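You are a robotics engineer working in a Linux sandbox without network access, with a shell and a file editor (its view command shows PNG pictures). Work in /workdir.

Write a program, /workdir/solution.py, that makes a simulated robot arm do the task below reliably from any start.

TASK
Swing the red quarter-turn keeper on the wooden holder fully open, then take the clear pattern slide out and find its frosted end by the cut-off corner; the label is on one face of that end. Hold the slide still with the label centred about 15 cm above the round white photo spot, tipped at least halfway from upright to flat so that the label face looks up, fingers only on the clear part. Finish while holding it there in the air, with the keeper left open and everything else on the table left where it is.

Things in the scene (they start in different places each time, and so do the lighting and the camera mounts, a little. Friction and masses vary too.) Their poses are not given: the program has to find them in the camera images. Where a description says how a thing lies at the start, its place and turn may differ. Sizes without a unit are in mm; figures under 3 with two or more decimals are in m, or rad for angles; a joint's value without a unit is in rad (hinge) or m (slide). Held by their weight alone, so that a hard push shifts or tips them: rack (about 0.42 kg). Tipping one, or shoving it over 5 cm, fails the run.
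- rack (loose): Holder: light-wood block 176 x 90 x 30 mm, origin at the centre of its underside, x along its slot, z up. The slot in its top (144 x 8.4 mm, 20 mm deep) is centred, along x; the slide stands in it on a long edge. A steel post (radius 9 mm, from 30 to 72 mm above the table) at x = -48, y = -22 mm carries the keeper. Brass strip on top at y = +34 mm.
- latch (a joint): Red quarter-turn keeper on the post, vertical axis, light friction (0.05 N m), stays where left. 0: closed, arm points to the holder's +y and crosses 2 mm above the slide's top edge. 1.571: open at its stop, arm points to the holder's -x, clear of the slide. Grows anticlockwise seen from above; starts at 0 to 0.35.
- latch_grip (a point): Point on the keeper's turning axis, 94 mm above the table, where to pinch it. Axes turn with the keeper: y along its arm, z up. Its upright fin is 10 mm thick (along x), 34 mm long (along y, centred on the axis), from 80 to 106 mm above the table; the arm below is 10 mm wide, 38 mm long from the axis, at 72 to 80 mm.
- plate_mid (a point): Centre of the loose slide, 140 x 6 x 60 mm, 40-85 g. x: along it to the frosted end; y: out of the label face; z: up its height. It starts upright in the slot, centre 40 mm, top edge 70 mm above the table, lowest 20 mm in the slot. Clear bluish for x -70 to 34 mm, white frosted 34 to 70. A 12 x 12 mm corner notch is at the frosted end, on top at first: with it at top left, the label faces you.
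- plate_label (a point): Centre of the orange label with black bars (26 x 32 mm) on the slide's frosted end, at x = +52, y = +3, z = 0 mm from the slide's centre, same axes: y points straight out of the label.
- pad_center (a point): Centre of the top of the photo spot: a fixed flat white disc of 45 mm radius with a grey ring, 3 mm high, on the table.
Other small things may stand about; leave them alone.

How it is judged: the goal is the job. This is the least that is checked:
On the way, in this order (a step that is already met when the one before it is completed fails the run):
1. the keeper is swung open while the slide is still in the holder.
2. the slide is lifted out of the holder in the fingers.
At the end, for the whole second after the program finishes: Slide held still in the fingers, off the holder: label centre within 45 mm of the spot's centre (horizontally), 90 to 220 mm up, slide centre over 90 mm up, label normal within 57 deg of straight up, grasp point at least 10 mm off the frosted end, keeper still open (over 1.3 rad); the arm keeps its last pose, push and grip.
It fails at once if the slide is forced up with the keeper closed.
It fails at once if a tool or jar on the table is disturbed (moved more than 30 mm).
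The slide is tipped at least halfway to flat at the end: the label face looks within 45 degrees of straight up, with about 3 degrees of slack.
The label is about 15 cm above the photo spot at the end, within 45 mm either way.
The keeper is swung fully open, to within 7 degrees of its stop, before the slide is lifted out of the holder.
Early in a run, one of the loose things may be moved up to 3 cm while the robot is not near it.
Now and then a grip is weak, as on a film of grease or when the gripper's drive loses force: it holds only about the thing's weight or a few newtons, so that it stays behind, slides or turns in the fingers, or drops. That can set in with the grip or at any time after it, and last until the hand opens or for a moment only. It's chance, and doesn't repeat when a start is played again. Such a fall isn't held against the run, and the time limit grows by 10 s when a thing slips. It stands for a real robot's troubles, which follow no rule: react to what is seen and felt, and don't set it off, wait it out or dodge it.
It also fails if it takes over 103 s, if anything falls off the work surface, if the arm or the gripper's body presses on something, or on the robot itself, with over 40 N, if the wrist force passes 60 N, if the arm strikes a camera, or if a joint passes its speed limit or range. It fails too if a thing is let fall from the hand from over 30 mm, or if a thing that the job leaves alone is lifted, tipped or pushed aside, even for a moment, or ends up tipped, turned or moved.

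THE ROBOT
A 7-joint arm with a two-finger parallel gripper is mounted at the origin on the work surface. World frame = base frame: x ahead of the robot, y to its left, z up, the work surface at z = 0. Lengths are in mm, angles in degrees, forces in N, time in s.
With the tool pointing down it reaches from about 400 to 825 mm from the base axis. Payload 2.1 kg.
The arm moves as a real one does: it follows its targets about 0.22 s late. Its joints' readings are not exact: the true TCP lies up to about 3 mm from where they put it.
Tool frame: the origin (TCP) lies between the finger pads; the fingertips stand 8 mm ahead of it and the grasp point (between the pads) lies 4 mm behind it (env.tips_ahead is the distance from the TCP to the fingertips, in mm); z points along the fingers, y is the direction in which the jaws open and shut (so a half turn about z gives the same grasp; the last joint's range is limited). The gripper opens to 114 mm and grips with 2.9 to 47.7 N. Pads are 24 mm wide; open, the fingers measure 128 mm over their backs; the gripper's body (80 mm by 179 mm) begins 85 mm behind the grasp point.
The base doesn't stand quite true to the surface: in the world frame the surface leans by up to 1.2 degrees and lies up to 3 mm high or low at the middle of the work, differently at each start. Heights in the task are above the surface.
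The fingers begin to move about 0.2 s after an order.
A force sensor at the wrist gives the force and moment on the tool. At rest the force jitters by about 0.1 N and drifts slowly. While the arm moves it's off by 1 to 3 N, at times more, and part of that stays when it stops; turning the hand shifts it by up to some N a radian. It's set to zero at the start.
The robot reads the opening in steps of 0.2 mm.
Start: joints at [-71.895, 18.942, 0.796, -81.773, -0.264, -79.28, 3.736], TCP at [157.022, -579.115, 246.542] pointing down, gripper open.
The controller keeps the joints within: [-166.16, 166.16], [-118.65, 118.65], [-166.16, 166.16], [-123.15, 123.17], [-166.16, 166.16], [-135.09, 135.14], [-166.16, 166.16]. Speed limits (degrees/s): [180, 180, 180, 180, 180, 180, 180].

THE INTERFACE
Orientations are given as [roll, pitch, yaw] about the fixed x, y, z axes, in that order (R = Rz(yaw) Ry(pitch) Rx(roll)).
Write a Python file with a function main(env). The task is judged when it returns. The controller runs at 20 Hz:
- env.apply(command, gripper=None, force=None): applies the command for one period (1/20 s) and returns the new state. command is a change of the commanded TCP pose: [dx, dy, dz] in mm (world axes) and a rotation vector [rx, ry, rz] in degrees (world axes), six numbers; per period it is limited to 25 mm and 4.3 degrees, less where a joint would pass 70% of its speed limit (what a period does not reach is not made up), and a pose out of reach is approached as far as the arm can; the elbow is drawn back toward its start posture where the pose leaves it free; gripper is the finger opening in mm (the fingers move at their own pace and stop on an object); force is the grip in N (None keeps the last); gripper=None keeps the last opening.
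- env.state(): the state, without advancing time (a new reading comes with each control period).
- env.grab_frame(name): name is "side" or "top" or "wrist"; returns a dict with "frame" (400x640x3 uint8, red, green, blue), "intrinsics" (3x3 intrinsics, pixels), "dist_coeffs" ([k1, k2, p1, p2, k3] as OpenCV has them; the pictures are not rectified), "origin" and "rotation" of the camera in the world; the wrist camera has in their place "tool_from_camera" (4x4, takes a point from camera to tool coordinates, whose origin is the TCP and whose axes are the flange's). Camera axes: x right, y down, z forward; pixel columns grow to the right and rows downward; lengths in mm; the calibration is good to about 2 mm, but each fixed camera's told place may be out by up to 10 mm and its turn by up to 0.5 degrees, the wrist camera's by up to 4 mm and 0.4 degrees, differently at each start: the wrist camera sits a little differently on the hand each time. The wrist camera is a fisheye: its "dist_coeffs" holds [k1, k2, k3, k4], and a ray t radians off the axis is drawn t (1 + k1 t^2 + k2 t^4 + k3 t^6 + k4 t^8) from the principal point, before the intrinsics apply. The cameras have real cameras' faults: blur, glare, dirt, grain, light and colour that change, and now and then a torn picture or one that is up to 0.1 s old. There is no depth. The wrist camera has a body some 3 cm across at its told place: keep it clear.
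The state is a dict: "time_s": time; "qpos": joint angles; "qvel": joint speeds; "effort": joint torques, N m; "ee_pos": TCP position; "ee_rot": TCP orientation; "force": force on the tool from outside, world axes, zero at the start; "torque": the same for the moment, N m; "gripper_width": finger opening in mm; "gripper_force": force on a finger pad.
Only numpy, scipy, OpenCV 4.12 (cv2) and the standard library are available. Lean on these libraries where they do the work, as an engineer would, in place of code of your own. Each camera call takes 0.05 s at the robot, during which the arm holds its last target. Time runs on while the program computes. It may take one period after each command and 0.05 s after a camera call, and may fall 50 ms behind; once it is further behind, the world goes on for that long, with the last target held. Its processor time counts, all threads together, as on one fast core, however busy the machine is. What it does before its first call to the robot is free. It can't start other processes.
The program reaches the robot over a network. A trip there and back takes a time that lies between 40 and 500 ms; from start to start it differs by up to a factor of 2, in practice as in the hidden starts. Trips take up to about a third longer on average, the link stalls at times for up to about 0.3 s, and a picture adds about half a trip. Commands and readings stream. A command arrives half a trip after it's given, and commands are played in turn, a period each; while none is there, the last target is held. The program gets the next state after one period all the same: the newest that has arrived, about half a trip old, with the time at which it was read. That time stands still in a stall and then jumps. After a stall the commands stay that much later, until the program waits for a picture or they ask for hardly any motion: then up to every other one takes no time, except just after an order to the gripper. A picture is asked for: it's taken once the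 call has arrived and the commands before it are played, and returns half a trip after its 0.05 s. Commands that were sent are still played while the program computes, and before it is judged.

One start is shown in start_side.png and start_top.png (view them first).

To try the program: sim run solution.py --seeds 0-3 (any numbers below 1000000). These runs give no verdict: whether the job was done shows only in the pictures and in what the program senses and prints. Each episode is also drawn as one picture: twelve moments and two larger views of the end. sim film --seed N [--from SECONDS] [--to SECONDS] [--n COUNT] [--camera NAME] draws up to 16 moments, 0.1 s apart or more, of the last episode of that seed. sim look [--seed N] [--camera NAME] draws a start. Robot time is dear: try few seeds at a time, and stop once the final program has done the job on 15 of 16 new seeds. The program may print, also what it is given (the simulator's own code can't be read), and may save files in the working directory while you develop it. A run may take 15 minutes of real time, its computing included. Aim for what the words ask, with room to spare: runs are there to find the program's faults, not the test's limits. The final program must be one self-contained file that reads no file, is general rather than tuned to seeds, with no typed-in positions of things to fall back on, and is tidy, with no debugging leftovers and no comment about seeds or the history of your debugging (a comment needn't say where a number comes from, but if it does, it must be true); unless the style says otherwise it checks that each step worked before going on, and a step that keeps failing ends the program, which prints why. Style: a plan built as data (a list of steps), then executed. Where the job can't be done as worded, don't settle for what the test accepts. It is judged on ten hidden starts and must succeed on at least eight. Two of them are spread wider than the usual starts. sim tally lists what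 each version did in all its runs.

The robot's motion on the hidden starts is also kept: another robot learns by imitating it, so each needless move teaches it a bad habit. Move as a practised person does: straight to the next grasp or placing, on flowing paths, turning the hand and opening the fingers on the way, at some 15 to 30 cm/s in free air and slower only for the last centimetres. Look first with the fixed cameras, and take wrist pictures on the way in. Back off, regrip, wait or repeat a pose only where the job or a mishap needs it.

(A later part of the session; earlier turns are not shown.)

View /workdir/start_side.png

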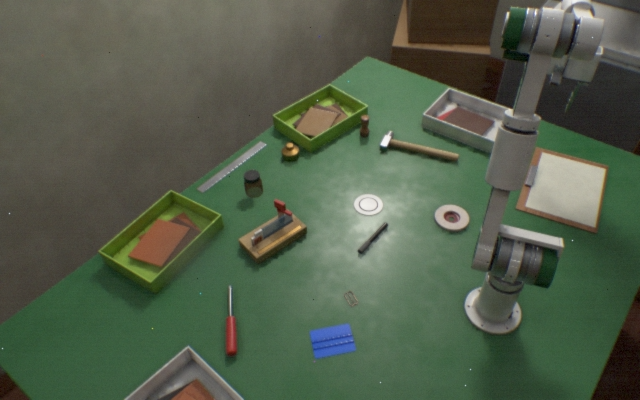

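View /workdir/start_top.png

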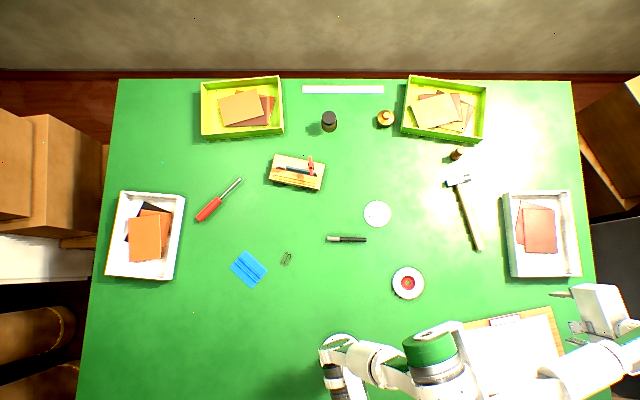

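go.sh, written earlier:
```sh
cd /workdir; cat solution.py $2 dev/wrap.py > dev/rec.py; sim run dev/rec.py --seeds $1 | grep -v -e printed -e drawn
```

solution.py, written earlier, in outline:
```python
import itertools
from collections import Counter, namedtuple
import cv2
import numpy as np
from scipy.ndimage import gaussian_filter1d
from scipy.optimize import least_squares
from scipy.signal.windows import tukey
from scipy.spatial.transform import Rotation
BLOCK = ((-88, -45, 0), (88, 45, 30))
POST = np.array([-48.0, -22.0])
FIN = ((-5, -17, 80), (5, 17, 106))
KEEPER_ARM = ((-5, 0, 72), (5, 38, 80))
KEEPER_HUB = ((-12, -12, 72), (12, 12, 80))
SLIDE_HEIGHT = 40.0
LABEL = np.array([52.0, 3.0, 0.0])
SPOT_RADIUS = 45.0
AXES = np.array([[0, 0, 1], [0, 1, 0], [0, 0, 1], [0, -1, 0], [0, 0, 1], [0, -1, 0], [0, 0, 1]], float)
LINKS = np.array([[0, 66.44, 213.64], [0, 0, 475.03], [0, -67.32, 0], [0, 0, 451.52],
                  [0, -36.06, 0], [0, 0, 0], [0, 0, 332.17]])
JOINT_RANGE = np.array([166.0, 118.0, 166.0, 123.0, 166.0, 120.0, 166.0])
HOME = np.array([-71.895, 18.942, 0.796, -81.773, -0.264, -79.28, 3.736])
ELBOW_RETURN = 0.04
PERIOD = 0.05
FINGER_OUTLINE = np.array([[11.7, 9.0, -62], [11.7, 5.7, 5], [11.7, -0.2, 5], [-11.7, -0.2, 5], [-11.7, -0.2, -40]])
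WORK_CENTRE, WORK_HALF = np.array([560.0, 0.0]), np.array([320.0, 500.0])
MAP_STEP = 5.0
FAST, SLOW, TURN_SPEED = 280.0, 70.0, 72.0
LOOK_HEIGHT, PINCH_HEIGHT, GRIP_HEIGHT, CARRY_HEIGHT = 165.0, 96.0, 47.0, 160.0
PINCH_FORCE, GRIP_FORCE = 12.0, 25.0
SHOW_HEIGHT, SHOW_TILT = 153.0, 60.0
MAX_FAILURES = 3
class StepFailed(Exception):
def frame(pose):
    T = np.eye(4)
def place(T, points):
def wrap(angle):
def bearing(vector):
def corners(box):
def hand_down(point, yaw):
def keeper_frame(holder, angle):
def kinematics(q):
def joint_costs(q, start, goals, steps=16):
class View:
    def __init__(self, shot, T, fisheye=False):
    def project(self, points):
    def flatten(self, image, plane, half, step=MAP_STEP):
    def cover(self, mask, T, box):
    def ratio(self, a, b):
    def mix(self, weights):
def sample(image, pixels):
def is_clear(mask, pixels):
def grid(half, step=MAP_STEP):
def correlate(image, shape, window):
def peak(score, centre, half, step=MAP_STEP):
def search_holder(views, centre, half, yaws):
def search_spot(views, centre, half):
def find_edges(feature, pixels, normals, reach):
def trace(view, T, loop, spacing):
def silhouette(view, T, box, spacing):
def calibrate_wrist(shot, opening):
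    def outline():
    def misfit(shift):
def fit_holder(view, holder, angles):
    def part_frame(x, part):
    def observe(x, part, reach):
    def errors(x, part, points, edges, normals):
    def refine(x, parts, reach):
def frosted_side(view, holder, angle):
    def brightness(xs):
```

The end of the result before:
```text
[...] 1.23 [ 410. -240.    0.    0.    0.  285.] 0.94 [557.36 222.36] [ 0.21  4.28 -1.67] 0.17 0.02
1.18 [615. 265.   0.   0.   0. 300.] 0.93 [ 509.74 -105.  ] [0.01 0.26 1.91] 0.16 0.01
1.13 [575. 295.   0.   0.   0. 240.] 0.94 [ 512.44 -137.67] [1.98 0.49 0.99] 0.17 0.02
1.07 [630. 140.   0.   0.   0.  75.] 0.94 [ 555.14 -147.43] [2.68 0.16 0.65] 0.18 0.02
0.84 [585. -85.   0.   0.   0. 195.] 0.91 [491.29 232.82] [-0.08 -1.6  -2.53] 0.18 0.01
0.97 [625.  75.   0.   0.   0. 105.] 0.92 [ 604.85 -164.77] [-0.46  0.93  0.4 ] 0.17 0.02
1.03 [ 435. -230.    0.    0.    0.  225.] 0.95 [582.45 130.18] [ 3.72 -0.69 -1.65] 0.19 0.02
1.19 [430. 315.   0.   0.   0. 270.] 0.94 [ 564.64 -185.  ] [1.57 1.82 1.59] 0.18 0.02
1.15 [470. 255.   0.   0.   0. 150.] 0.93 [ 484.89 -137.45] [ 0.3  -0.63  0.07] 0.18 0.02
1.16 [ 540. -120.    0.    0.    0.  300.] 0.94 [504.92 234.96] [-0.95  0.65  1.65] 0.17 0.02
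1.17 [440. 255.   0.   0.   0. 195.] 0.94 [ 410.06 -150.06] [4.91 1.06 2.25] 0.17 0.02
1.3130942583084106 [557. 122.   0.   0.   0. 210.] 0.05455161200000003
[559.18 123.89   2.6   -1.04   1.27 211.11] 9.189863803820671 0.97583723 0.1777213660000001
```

```bash
cd /workdir; bash dev/go.sh 1-2
```

```text
seed 1: ran (17.17 s, 0.31 s of it while the program computed)
  peaks (forces smoothed over 0.04 s; joint_speed as a share of its limit): {'wrist_N': 11.43, 'joint_speed': 0.37}
    survey          t1.3 cpu0.25 H [ 515. -240.    0.    0.    0.  180.] k10.0 err [ 0.7  0.7 -2. ] w113.6 F0.0
    look at keeper  t4.5 cpu0.22 H [ 524.9 -250.8   -2.8    0.3   -1.5  170.7] k6.3 err [-1.  -0.9  0.1] w40.1 F1.9
    pinch keeper    t6.3 cpu0.04 H [ 524.9 -250.8   -2.8    0.3   -1.5  170.7] k6.3 err [-0.5 -0.   0.4] w10.0 F2.8
    turn keeper     t8.9 cpu0.17 H [ 521.4 -250.9   -0.4    0.3   -3.4  171.3] k90.3 err [-1.6 -0.1 -0.9] w51.6 F11.8
    grip slide      t10.8 cpu0.05 H [ 521.4 -250.9   -0.4    0.3   -3.4  171.3] k90.3 err [-0.2 -0.4  0.3] w5.8 F3.1
    carry slide     t14.2 cpu0.11 H [ 521.4 -250.9   -0.4    0.3   -3.4  171.3] k90.3 err [ -4.6 -64.4   1.6] w5.8 F5.5
    check label     t15.8 cpu0.05 H [ 521.4 -250.9   -0.4    0.3   -3.4  171.3] k90.3 err [ 0.1 -0.4  0.5] w5.8 F4.9
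    Done: the keeper is open and the label is held face up over the photo spot.
    key 262801 q [ 52.7  33.9   3.2 -99.4 -60.3 -80.   44.7]
seed 2: ran (16.71 s, 0.21 s of it while the program computed)
  peaks (forces smoothed over 0.04 s; joint_speed as a share of its limit): {'wrist_N': 8.4, 'joint_speed': 0.37}
    survey          t1.1 cpu0.29 H [570. 130.   0.   0.   0. 210.] k10.0 err [ 3.7  2.6 -4.6] w113.6 F0.0
    look at keeper  t5.4 cpu0.26 H [558.4 124.3   0.6  -1.6   0.4 210.9] k8.8 err [ 0.7 -5.   0. ] w40.1 F1.9
    pinch keeper    t7.1 cpu0.05 H [558.4 124.3   0.6  -1.6   0.4 210.9] k8.8 err [-0.3  0.4 -0.1] w10.0 F2.6
    turn keeper     t9.5 cpu0.14 H [558.9 124.7   2.   -0.6   0.6 211.6] k89.8 err [-0.3 -2.5 -0.4] w51.1 F8.8
    grip slide      t11.3 cpu0.05 H [558.9 124.7   2.   -0.6   0.6 211.6] k89.8 err [-0.   0.   0.2] w5.8 F3.4
    carry slide     t14.0 cpu0.10 H [558.9 124.7   2.   -0.6   0.6 211.6] k89.8 err [ 6.4 62.3  0.8] w5.8 F4.5
    check label     t15.3 cpu0.05 H [558.9 124.7   2.   -0.6   0.6 211.6] k89.8 err [0.8 1.8 0.1] w5.8 F1.8
    Done: the keeper is open and the label is held face up over the photo spot.
    key 253250 q [  22.1   34.3  -20.7 -103.9  -50.6  -70.1   41.6]
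2 run
```

View /workdir/pics/film_1_2.png

```bash
cd /workdir; ls -t pics | head -3; cat > dev/show.py <<'E'
import sys,pickle; sys.path.insert(0,'.')
from solution import *
np.set_printoptions(precision=1,suppress=True,linewidth=220)
rows=[]
for key in sys.argv[1:]:
    rec=pickle.load(open(f'dev/data/run_{key}.pkl','rb'));ims=[]
    for i,(n,f,s,cur) in enumerate(rec['fr']):
        if cur=='survey': continue
        st=[x for x in rec['steps'] if x[1]>i][0];J=st[2]
        im=f['frame'][...,::-1].copy()
        if n=='wrist':
            v=View(f,frame(np.r_[s['ee_pos'],s['ee_rot']])@st[3],True)
            if 'keeper' in cur:
              for T,b in((frame(J['holder']),BLOCK),(keeper_frame(J['holder'],J['keeper']),FIN),(keeper_frame(J['holder'],J['keeper']),KEEPER_ARM)):
                for p in silhouette(v,T,b,3)[1]: cv2.circle(im,tuple(np.rint(p).astype(int)),0,(255,0,0))
        ims.append(im)
    rows+=ims
while len(rows)%3: rows.append(rows[0]*0)
cv2.imwrite('pics/a.png',np.vstack([np.hstack(rows[i:i+3]) for i in range(0,len(rows),3)]))
E
python3 dev/show.py 262801 253250
cat > dev/tr.py <<'E'
import sys,pickle; sys.path.insert(0,'.')
from solution import *
np.set_printoptions(precision=1,suppress=True,linewidth=220)
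rec=pickle.load(open(f'dev/data/run_{sys.argv[1]}.pkl','rb'));p=kinematics(HOME[None])[0][0]
for i,(c,g,s,cur) in enumerate(rec['log']):
    p=p+c[:3]
    if float(sys.argv[2])<s['time_s']<float(sys.argv[3]): print(cur[:10],'%.2f'%s['time_s'],g,p,s['ee_pos'],'%.1f'%s['ee_rot'][2],s['force'],(s['torque']*100),'w%.1f f%.1f'%(s['gripper_width'],s['gripper_force']))
E
python3 dev/tr.py 253250 4.2 12
```

View /workdir/pics/a.png

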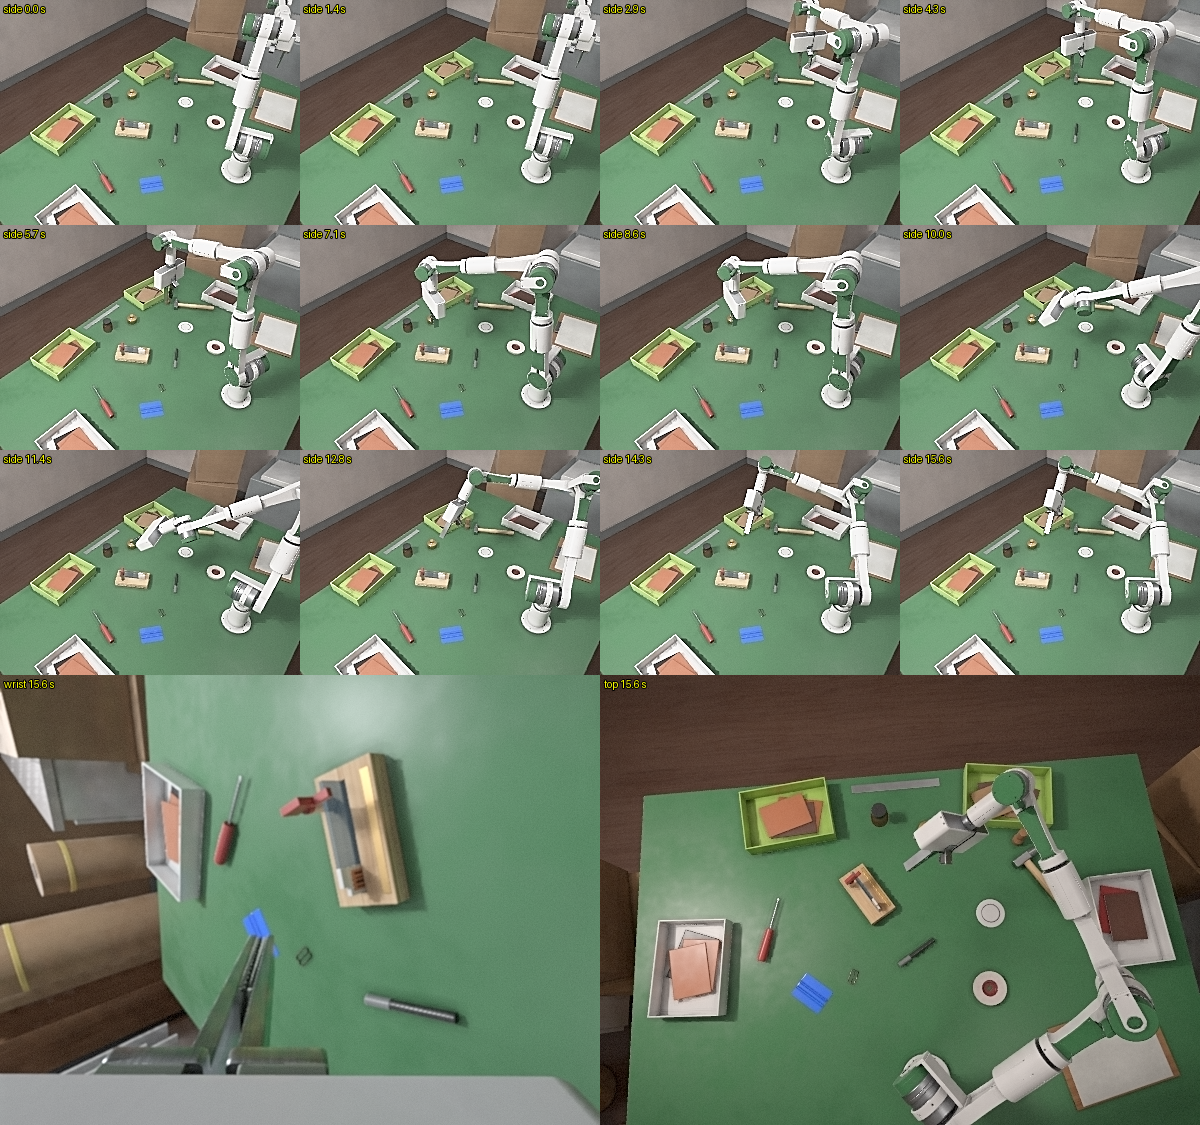

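```text
film_19_2.png
film_19_1.png
a.png
look at ke 4.23 None [578.9 115.9 170.7] [531.5   9.8 181.7] -55.0 [-0.3  0.1 -0. ] [ 0.6 -0.  -0.1] w40.1 f0.0
look at ke 4.28 None [583.8 128.4 169.4] [537.3  22.  180.4] -54.7 [0.7 0.7 0.1] [0.3 0.8 0.5] w40.1 f0.0
look at ke 4.35 None [588.2 139.9 168.3] [544.6  37.9 178.8] -54.2 [-0.6  0.1 -0.6] [ 0.8  0.3 -0.9] w40.1 f0.0
look at ke 4.38 None [592.  149.9 167.3] [548.2  45.7 177.9] -54.0 [-0.9 -0.  -0.3] [ 1.8 -0.4  0.1] w40.1 f0.0
look at ke 4.45 None [595.1 158.2 166.5] [555.3  60.8 176.3] -53.6 [-0.   0.4 -0.2] [-2.6  0.1 -0.3] w40.1 f0.0
look at ke 4.48 None [597.5 164.6 165.8] [559.   68.8 175.4] -53.4 [-1.   0.4  0.6] [ 0.2 -0.2  0.8] w40.1 f0.0
look at ke 4.54 None [599.1 168.9 165.4] [565.2  83.2 174. ] -53.0 [-0.7 -0.3  0. ] [-0.3 -0.4  0.5] w40.1 f0.0
look at ke 4.60 None [600.  171.5 165.1] [571.2  98.1 172.5] -52.5 [ 0.3 -0.2  0.3] [ 0.3 -1.   0.3] w40.1 f0.0
look at ke 4.64 None [600.5 172.7 165. ] [575.2 108.8 171.5] -52.2 [ 0.4 -0.4  0.7] [ 0.2 -1.7 -0.8] w40.1 f0.0
look at ke 4.70 None [600.6 173.1 165. ] [580.3 123.8 170.2] -51.6 [ 0.1 -0.3  0.7] [ 3.2 -0.3 -0.3] w40.1 f0.0
look at ke 4.74 None [600.6 173.1 165. ] [583.6 133.8 169.3] -51.3 [ 0.7 -0.   0.3] [ 3.2 -1.9  0.3] w40.1 f0.0
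look at ke 4.80 None [600.6 173.1 165. ] [587.3 146.6 168.2] -50.7 [ 0.5  0.8 -0.5] [ 3.3 -1.8 -0.8] w40.1 f0.0
look at ke 4.84 None [600.6 173.1 165. ] [589.4 154.5 167.6] -50.4 [ 0.2  1.8 -0.3] [6.3 0.7 0.1] w40.1 f0.0
look at ke 4.90 None [600.6 173.1 165. ] [592.5 162.3 166.9] -50.1 [-0.   0.4 -0.3] [ 5.1 -1.2 -0.3] w40.1 f0.0
look at ke 4.94 None [600.6 173.1 165. ] [594.3 165.9 166.5] -50.0 [ 0.2  0.3 -0.3] [ 3.9 -1.4 -0.1] w40.1 f0.0
look at ke 5.00 None [600.6 173.1 165. ] [596.3 169.2 166. ] -50.0 [-0.2  0.4 -1.1] [ 3.3 -0.7 -0.5] w40.1 f0.0
pinch keep 5.48 32.0 [600.2 172.8 163.8] [600.7 171.3 165. ] -50.2 [-0.3  0.3 -0.2] [-0.4 -0.6 -1. ] w40.1 f0.0
pinch keep 5.53 None [599.1 172.  159.9] [600.3 173.1 165. ] -50.0 [-0.6  0.2 -0.1] [ 0.5 -0.1 -0.3] w40.1 f0.0
pinch keep 5.57 None [597.4 170.7 154.1] [600.1 174.3 165. ] -49.9 [-0.2  0.4 -0.1] [ 1.6 -0.3 -0.3] w40.1 f0.0
pinch keep 5.63 None [595.8 169.4 148.2] [599.9 175.6 165.1] -49.8 [-0.2  0.1 -0. ] [ 1.3 -0.7 -0.4] w40.1 f0.0
pinch keep 5.68 None [594.1 168.2 142.3] [599.9 175.8 165.1] -49.7 [ 0.  -0.  -0.1] [ 1.5  0.  -0.1] w40.1 f0.0
pinch keep 5.72 None [592.4 166.9 136.4] [599.9 175.4 165. ] -49.8 [ 0.2 -0.   0.2] [ 0.5 -0.1 -0.1] w40.1 f0.0
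pinch keep 5.77 None [590.7 165.6 130. ] [600.1 174.7 164.9] -49.8 [-0.1 -0.3  0.3] [0.4 1.4 0.3] w40.1 f0.0
pinch keep 5.83 None [589.6 164.9 124.1] [601.7 173.3 164.3] -50.0 [0.5 0.4 0.7] [ 1.5 -4.4 -0.5] w39.7 f0.0
pinch keep 5.88 None [589.2 164.7 120.1] [601.6 171.6 162. ] -50.1 [ 0.5 -0.6  0.5] [ 1.  -1.9 -0.4] w36.2 f0.0
pinch keep 5.93 None [589.2 164.7 117.2] [600.4 169.8 157.9] -50.3 [-0.3 -0.8 -0.3] [ 0.8 -0.3  0.1] w33.6 f0.0
pinch keep 5.97 None [589.1 164.8 114.4] [599.2 168.6 153.8] -50.3 [-0.1  0.2 -0.1] [-1.4 -1.1 -0.1] w32.6 f0.0
pinch keep 6.03 None [589.1 164.9 111.5] [597.  167.5 147.4] -50.3 [-0.5  0.5  0.7] [ 0.4 -0.1 -0.1] w32.2 f0.0
pinch keep 6.08 None [589.1 165.  108.6] [595.1 166.9 141.6] -50.3 [-0.6 -0.2  0. ] [-0.7  0.1 -0.3] w32.1 f0.0
pinch keep 6.13 None [589.1 165.1 105.8] [593.2 166.7 135.8] -50.2 [-0.2 -0.3 -0.3] [-0.7  0.1  0.5] w32.1 f0.0
pinch keep 6.17 None [589.1 165.1 102.9] [591.9 166.7 131.4] -50.2 [-0.   0.4 -0. ] [-0.2  0.8 -0. ] w32.1 f0.0
pinch keep 6.22 None [589.  165.2 100.1] [590.8 166.6 126.8] -50.1 [-0.1  0.  -0.2] [-0.1  1.5 -0.1] w32.1 f0.0
pinch keep 6.28 None [589.  165.3  98.1] [590.1 166.3 122.2] -50.1 [-0.1 -0.3 -0.4] [-0.2  0.5 -0.2] w32.1 f0.0
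pinch keep 6.33 None [589.  165.3  97.5] [589.8 166.2 119.3] -50.1 [ 0.1  0.  -0.3] [ 0.6  0.5 -0.3] w32.1 f0.0
pinch keep 6.38 0.0 [589.  165.3  97.5] [589.6 166.  115.4] -50.1 [-0.3  0.1 -0.5] [ 0.2 -0.2 -0.2] w32.1 f0.0
pinch keep 6.43 None [589.  165.3  97.5] [589.4 166.1 112.3] -50.1 [ 0.2 -0.1 -0.2] [ 0.4 -0.1 -0.6] w32.1 f0.0
pinch keep 6.47 None [589.  165.3  97.5] [589.3 166.2 109.8] -50.1 [0.  0.2 0.1] [-0.5 -0.1  0.3] w32.1 f0.0
pinch keep 6.53 None [589.  165.3  97.5] [589.1 166.6 106.4] -50.1 [ 0.8 -0.4 -0.1] [-0.4  0.6  0.4] w32.1 f0.0
pinch keep 6.58 None [589.  165.3  97.5] [588.8 167.2 103.7] -50.0 [ 0.3 -0.3 -0.6] [-0.9 -0.1 -1.4] w32.1 f0.0
pinch keep 6.63 None [589.  165.3  97.5] [588.6 167.6 101.6] -50.0 [-0.5  0.1 -0.4] [ 1.8  0.3 -0.5] w32.1 f0.0
pinch keep 6.68 None [589.  165.3  97.5] [588.7 167.  100.1] -50.1 [-0.1  0.1 -0.7] [ 0.3 -0.3 -0.2] w32.1 f0.0
pinch keep 6.72 None [589.  165.3  97.5] [588.8 166.5  99.3] -50.1 [ 0.2  0.3 -0.5] [-0.1 -1.4  0.1] w32.1 f0.0
pinch keep 6.78 None [589.  165.3  97.5] [588.9 166.1  98.6] -50.1 [ 0.3 -0.2 -0.3] [ 0.3 -0.4  0.2] w29.1 f0.0
pinch keep 6.83 None [589.  165.3  97.5] [588.8 165.8  98.1] -50.2 [0.2 0.  0. ] [-0.   0.2 -0.1] w23.7 f0.0
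pinch keep 6.88 None [589.  165.3  97.5] [588.7 165.7  97.8] -50.2 [ 0.2 -0.1  0.3] [ 0.5 -0.2  0.3] w18.4 f0.0
pinch keep 6.92 None [589.  165.3  97.5] [588.5 165.5  97.5] -50.2 [0.3 0.2 0.2] [0.3 0.1 0.3] w11.9 f0.0
pinch keep 6.98 None [589.  165.3  97.5] [588.7 165.7  97.4] -50.1 [0.7 0.4 1.6] [ 13.8 -22.3  -0. ] w10.0 f12.0
pinch keep 7.03 None [589.  165.3  97.5] [588.7 165.7  97.4] -50.1 [1.  0.8 2.1] [ 19.7 -29.7  -0.6] w10.0 f12.0
pinch keep 7.08 None [589.  165.3  97.5] [588.7 165.7  97.4] -50.1 [1.3 0.8 2.1] [ 19.1 -32.6  -0. ] w10.0 f12.0
turn keepe 7.12 None [589.  165.3  97.5] [588.7 165.7  97.4] -50.1 [1.2 0.7 2. ] [ 19.9 -30.7  -0.1] w10.0 f12.0
turn keepe 7.18 None [589.  165.3  97.5] [588.7 165.7  97.4] -50.1 [0.7 0.7 2.2] [ 20.3 -26.2  -0.2] w10.0 f12.0
turn keepe 7.22 None [589.  165.3  97.5] [588.7 165.7  97.4] -50.1 [0.6 0.7 2.1] [ 19.8 -22.5  -0.1] w10.0 f12.0
turn keepe 7.28 None [589.  165.3  97.5] [588.7 165.7  97.3] -50.1 [0.3 0.7 2.3] [ 20.  -18.   -0.2] w10.0 f12.0
turn keepe 7.33 None [589.  165.3  97.5] [588.7 165.6  97.3] -50.1 [0.5 0.8 2.1] [ 21.1 -17.7   0.2] w10.0 f12.0
turn keepe 7.38 None [589.  165.3  97.5] [588.7 165.7  97.3] -50.1 [0.5 0.8 2.2] [ 20.7 -17.6   0. ] w10.0 f12.0
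turn keepe 7.42 None [589.  165.3  97.5] [588.7 165.6  97.3] -50.1 [0.2 0.9 2.2] [ 22.5 -16.7  -1. ] w10.0 f12.0
turn keepe 7.48 None [589.  165.3  97.5] [588.8 165.6  97.4] -50.0 [0.3 0.9 2.1] [ 20.7 -16.5  -6.1] w10.0 f12.0
turn keepe 7.53 None [589.  165.3  97.5] [588.8 165.6  97.3] -49.3 [0.5 0.7 2.3] [ 25.  -15.7  -5.6] w10.0 f12.0
turn keepe 7.58 None [589.  165.3  97.5] [588.8 165.6  97.3] -48.1 [0.6 0.9 2.4] [ 25.9 -16.8  -6.3] w10.0 f12.0
turn keepe 7.63 None [589.  165.3  97.5] [588.8 165.7  97.3] -46.5 [0.2 0.7 2. ] [ 23.6 -13.2  -6.5] w10.0 f12.0
turn keepe 7.67 None [589.  165.3  97.5] [588.8 165.7  97.3] -44.6 [0.1 0.4 2.3] [20.7 -5.7 -5.7] w10.0 f12.0
turn keepe 7.73 None [589.  165.3  97.5] [588.9 165.7  97.4] -41.6 [-1.   0.5  1.9] [16.5  4.  -6.8] w10.0 f12.0
turn keepe 7.77 None [589.  165.3  97.5] [588.9 165.7  97.3] -39.7 [-1.5  0.8  1.9] [15.9  2.9 -6.7] w10.0 f12.0
turn keepe 7.83 None [589.  165.3  97.5] [588.9 165.8  97.3] -36.2 [-1.5  0.1  3.5] [17.   2.7 -7.3] w10.0 f12.0
turn keepe 7.88 None [589.  165.3  97.5] [589.  165.8  97.3] -32.9 [-1.4  0.2  4.9] [19.4  2.6 -7.3] w10.0 f12.0
turn keepe 7.93 None [589.  165.3  97.5] [589.  165.9  97.3] -29.1 [-1.6  0.4  5.1] [19.8  2.9 -7. ] w10.0 f12.0
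turn keepe 7.98 None [589.  165.3  97.5] [589.  165.9  97.3] -25.7 [-1.4  1.   5.5] [20.1  1.8 -7.1] w10.0 f12.0
turn keepe 8.03 None [589.  165.3  97.5] [589.  165.9  97.3] -22.3 [-1.4  1.2  5.4] [21.   1.7 -7.6] w10.0 f12.0
turn keepe 8.08 None [589.  165.3  97.5] [589.1 166.   97.3] -18.8 [-1.5  1.3  5.7] [21.7  1.7 -7.1] w10.0 f12.0
turn keepe 8.13 None [589.  165.3  97.5] [589.1 166.   97.3] -15.4 [-1.3  1.   5.5] [23.5  1.1 -7.1] w10.0 f12.0
turn keepe 8.18 None [589.  165.3  97.5] [589.1 166.1  97.3] -11.9 [-1.3  0.3  5.6] [23.6  1.  -7.3] w10.0 f12.0
turn keepe 8.23 None [589.  165.3  97.5] [589.1 166.1  97.3] -8.5 [-1.7  0.9  5.5] [24.5  0.2 -6.9] w10.0 f12.0
turn keepe 8.28 None [589.  165.3  97.5] [589.1 166.2  97.3] -5.0 [-1.7  1.   5.3] [25.6  2.1 -7. ] w10.0 f12.0
turn keepe 8.32 None [589.  165.3  97.5] [589.1 166.2  97.3] -2.1 [-1.3  1.1  5.1] [27.   3.9 -6.9] w10.0 f12.0
turn keepe 8.38 None [589.  165.3  97.5] [589.1 166.3  97.3] 1.9 [-1.   1.1  5.3] [27.9  6.5 -7.1] w10.0 f12.0
turn keepe 8.43 None [589.  165.3  97.5] [589.1 166.3  97.3] 4.8 [-0.7  0.6  5.3] [28.8  5.  -7. ] w10.0 f12.0
turn keepe 8.47 None [589.  165.3  97.5] [589.1 166.4  97.3] 8.3 [-0.5  0.4  5.7] [29.8  5.5 -6.7] w10.0 f12.0
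turn keepe 8.53 None [589.  165.3  97.5] [589.1 166.4  97.3] 11.8 [-0.8  0.9  5.2] [31.1  7.1 -6.7] w10.0 f12.0
turn keepe 8.57 None [589.  165.3  97.5] [589.1 166.4  97.3] 15.2 [-1.1  0.8  4.4] [31.7  7.7 -6.4] w10.0 f12.0
turn keepe 8.63 None [589.  165.3  97.5] [589.  166.5  97.3] 19.2 [-1.1  0.8  5. ] [31.6  9.4 -6.3] w10.0 f12.0
turn keepe 8.68 None [589.  165.3  97.5] [589.  166.5  97.3] 21.8 [-1.1  1.8  5.5] [32.9  9.2 -6.5] w10.0 f12.0
turn keepe 8.73 None [589.  165.3  97.5] [589.  166.6  97.3] 25.0 [-0.6  1.1  4.4] [34.6 10.9 -6. ] w10.0 f12.0
turn keepe 8.78 52.0 [589.  165.3  97.5] [589.  166.6  97.3] 26.9 [-1.4  0.9  5.2] [34.8 10.3 -5.9] w10.0 f12.0
turn keepe 8.83 None [589.  165.3  97.5] [589.  166.6  97.3] 28.8 [-1.6  0.9  5.7] [34.2 10.5 -6. ] w10.0 f12.0
turn keepe 8.88 None [589.  165.3  97.5] [589.  166.6  97.3] 30.0 [-1.5  1.6  5.5] [39.6 11.9 -5.2] w10.0 f12.0
turn keepe 8.93 None [589.  165.3  97.5] [589.  166.6  97.3] 30.7 [-1.4  1.5  5.8] [36.  10.9 -4.7] w10.0 f12.0
turn keepe 8.98 None [589.  165.3  97.5] [589.  166.6  97.3] 31.4 [-1.4  1.6  7.4] [39.2 12.6 -5.7] w10.0 f12.0
turn keepe 9.03 None [589.  165.3  97.5] [589.  166.6  97.3] 31.6 [-1.7  1.8  8.4] [ 38.2  12.1 -14.6] w10.0 f12.0
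turn keepe 9.08 None [589.  165.3  97.5] [589.  166.4  97.3] 31.9 [-1.2  1.5  8.1] [33.4 11.3 -9.7] w10.0 f12.0
turn keepe 9.13 None [589.  165.3  97.5] [589.  166.4  97.3] 32.0 [-1.4  1.5  7.4] [ 35.1  11.2 -12.5] w10.0 f12.0
turn keepe 9.18 None [589.  165.3  97.5] [588.6 165.6  96.5] 32.6 [-0.1  0.4 -1.2] [-0.2 -0.1  0.1] w12.2 f0.0
grip slide 9.59 None [588.2 164.2  97.3] [588.6 164.2  97.4] 32.4 [-0.6  0.2 -0.2] [ 2.1  0.3 -0.3] w51.6 f0.0
grip slide 9.64 None [585.8 160.9  96.7] [588.5 165.8  97.5] 32.5 [0.  0.  0.1] [ 1.  -0.4  0.3] w51.9 f0.0
grip slide 9.69 None [582.1 156.1  95.9] [588.3 167.5  97.5] 32.7 [-0.1  0.2 -0.2] [ 1.6 -0.1 -0.4] w51.9 f0.0
grip slide 9.74 None [578.5 151.2  95. ] [588.2 168.5  97.5] 32.7 [-0.3  0.9 -0.1] [5.2 1.1 0.1] w51.9 f0.0
grip slide 9.79 None [574.8 146.3  94.2] [588.4 167.7  97.6] 32.7 [-0.4  0.3  0. ] [ 1.7 -0.3  0.1] w51.9 f0.0
grip slide 9.84 None [571.1 141.4  93.3] [588.5 166.8  97.5] 32.6 [-0.5  0.3 -0.1] [ 0.8 -0.1 -0.2] w51.9 f0.0
grip slide 9.89 None [567.4 136.5  92.4] [588.8 166.2  97.5] 32.6 [-0.4  0.6 -0.5] [ 2.4 -0.8 -0.6] w51.9 f0.0
grip slide 9.93 None [563.7 131.6  91.6] [589.2 165.4  97.3] 32.5 [ 0.1  0.5 -0.1] [ 5.7 -5.7 -0.5] w51.9 f0.0
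grip slide 9.99 24.0 [560.1 126.8  90.2] [587.4 162.6  96.2] 32.4 [-0.5  1.   0.3] [ 4.1 -1.6  0.5] w51.9 f0.0
grip slide 10.03 None [557.7 123.5  87.9] [585.6 160.3  95.5] 32.4 [-0.4  1.4  0.4] [ 2.5 -2.6  0.7] w51.9 f0.0
grip slide 10.08 None [556.9 122.5  84.7] [582.  155.8  94.6] 32.3 [-0.3  0.4 -0.1] [ 2.2 -1.4 -0.2] w51.9 f0.0
grip slide 10.13 None [556.9 122.6  80.9] [578.6 151.9  93.9] 32.3 [-0.2  0.1 -0.1] [ 2.9  0.  -0.5] w51.9 f0.0
grip slide 10.19 None [556.9 122.6  77.1] [574.5 146.9  93.2] 32.2 [-0.8  0.1 -0.2] [ 2.5 -0.8  0. ] w51.9 f0.0
grip slide 10.24 None [556.9 122.7  73.3] [570.9 142.1  92.6] 32.1 [-0.8 -0.3  0.1] [ 2.8 -0.6 -0.7] w51.9 f0.0
grip slide 10.29 None [556.9 122.7  69.5] [567.5 137.2  91.8] 32.0 [-0.1 -0.2 -0.4] [0.9 0.5 0.3] w51.9 f0.0
grip slide 10.34 None [557.  122.8  65.6] [564.3 132.6  90.6] 31.8 [-0.5  0.3  0.3] [ 0.2 -0.5 -0.7] w51.8 f0.0
grip slide 10.39 None [557.  122.8  61.8] [561.2 128.8  88.8] 31.7 [-0.8  0.4  0.2] [ 0.5  0.  -0.6] w48.3 f0.0
grip slide 10.43 None [557.  122.9  58. ] [558.7 126.1  86.8] 31.6 [-1.1  0.   0.4] [-0.8  4.3 -0.4] w43.6 f0.0
grip slide 10.49 None [557.  122.9  54.2] [558.  123.9  83.8] 31.5 [-0.8  0.3 -0.7] [ 1.2 -0.2 -1. ] w36.2 f0.0
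grip slide 10.53 None [557.  123.   51.2] [558.  122.7  82.3] 31.5 [-0.5  0.4  0.1] [-1.  -0.3 -0. ] w30.7 f0.0
grip slide 10.58 None [557.  123.   49.5] [558.1 122.   79.6] 31.4 [0.  0.1 0. ] [-0.1 -0.4  0.1] w26.4 f0.0
grip slide 10.64 None [557. 123.  49.] [558.1 122.   75.4] 31.4 [ 0.   0.5 -0.5] [ 0.9 -0.8 -0.4] w24.7 f0.0
grip slide 10.69 0.0 [557. 123.  49.] [558.  122.3  71.5] 31.5 [0.3 1.1 0.1] [0.4 0.5 0.6] w24.2 f0.0
grip slide 10.74 None [557. 123.  49.] [558.  122.9  67.5] 31.5 [-0.3  0.8 -0.2] [ 3.4  0.8 -0. ] w24.0 f0.0
grip slide 10.78 None [557. 123.  49.] [558.3 123.2  64.1] 31.5 [-0.5  0.4 -0.1] [ 2.1  0.7 -1. ] w24.0 f0.0
grip slide 10.83 None [557. 123.  49.] [558.7 123.4  60.2] 31.5 [-0.1  0.  -0.2] [ 3.3 -5.  -0.4] w24.0 f0.0
grip slide 10.89 None [557. 123.  49.] [558.1 123.3  56.3] 31.5 [-0.6  0.3  0.3] [ 1.2  1.  -0.5] w24.0 f0.0
grip slide 10.94 None [557. 123.  49.] [557.7 123.3  53.8] 31.6 [-0.4  0.2 -0.3] [1.8 0.7 0.6] w24.0 f0.0
grip slide 10.99 None [557. 123.  49.] [557.6 123.2  52.1] 31.6 [ 0.   0.2 -0.2] [ 1.9 -0.6  0.2] w24.0 f0.0
grip slide 11.03 None [557. 123.  49.] [557.5 123.2  51.1] 31.6 [-0.3  0.2 -0.2] [ 1.6  0.1 -0.8] w24.0 f0.0
grip slide 11.09 None [557. 123.  49.] [557.4 123.2  50.3] 31.6 [-0.4  0.5 -0. ] [ 1.5 -0.3  0.2] w21.0 f0.0
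grip slide 11.13 None [557. 123.  49.] [557.3 123.2  49.8] 31.6 [-0.3  0.5 -0.1] [ 1.4 -0.8 -0.7] w16.7 f0.0
grip slide 11.19 None [557. 123.  49.] [557.1 123.1  49.4] 31.6 [-0.3  0.4  0.1] [ 1.5 -0.2  0.3] w9.4 f0.0
grip slide 11.23 None [557. 123.  49.] [557.  123.1  49.2] 31.6 [-0.5  0.8  2.3] [ 6.7 -2.4 -0.4] w5.8 f25.0
grip slide 11.29 None [557. 123.  49.] [557.  123.   49.2] 31.6 [0.  0.7 2.7] [ 3.2 -7.8 -0.2] w5.8 f25.0
grip slide 11.34 None [557. 123.  49.] [557.  123.   49.2] 31.6 [0.3 0.8 3.3] [  6.5 -14.   -0.6] w5.8 f25.0
carry slid 11.39 None [557.  123.   49.7] [557.  123.   49.2] 31.6 [0.6 0.8 3.6] [  6.2 -19.8  -0. ] w5.8 f25.0
carry slid 11.43 None [557.  123.   52.1] [557.  123.   49.2] 31.6 [0.6 1.1 3.7] [  5.5 -18.8  -0.8] w5.8 f25.0
carry slid 11.49 None [557.  122.9  55.6] [557.  123.   49.2] 31.6 [0.3 0.8 3.8] [  5.2 -14.2   0.2] w5.8 f25.0
carry slid 11.53 None [557.  122.9  59.2] [557.  123.   49.1] 31.6 [0.3 0.7 4.1] [  6.1 -11.6   0.2] w5.8 f25.0
carry slid 11.59 None [557.  122.8  62.8] [557.  123.   49.1] 31.6 [0.  0.7 4.5] [ 5.3 -6.   0.3] w5.8 f25.0
carry slid 11.64 None [556.9 122.8  66.4] [557.  123.   49.1] 31.6 [0.  0.9 4. ] [ 5.8 -8.5 -0.9] w5.8 f25.0
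carry slid 11.69 None [556.9 122.7  71. ] [557.  123.   49.2] 31.6 [0.7 0.5 1.9] [  5.1 -19.   -1. ] w5.8 f25.0
carry slid 11.72 None [556.9 122.6  77.5] [556.4 122.9  49.2] 31.6 [0.3 0.6 0.9] [  4.5 -18.2  -0.5] w5.8 f25.0
carry slid 11.79 None [556.9 122.5  85.4] [555.3 122.2  49.6] 31.7 [ 0.2  0.1 -0.4] [ -9.1 -10.    0.2] w5.8 f25.0
carry slid 11.84 None [556.8 122.4  94.5] [555.  122.   50.5] 31.7 [ 0.9  0.3 -1.6] [  2.4 -23.   -0.1] w5.8 f25.0
carry slid 11.89 None [556.8 122.3 103.7] [555.  122.   52.8] 31.7 [ 0.3  0.1 -1.3] [  1.7 -18.5   0.3] w5.8 f25.0
carry slid 11.94 None [556.8 122.1 112.9] [555.  122.   56.2] 31.7 [ 0.3 -0.  -0.8] [ -5.3 -10.5   0.5] w5.8 f25.0
carry slid 11.99 None [556.8 122.  122. ] [555.1 122.   60.2] 31.6 [-0.4  0.1 -0.7] [-5.4 -4.8  1.8] w5.8 f25.0
```

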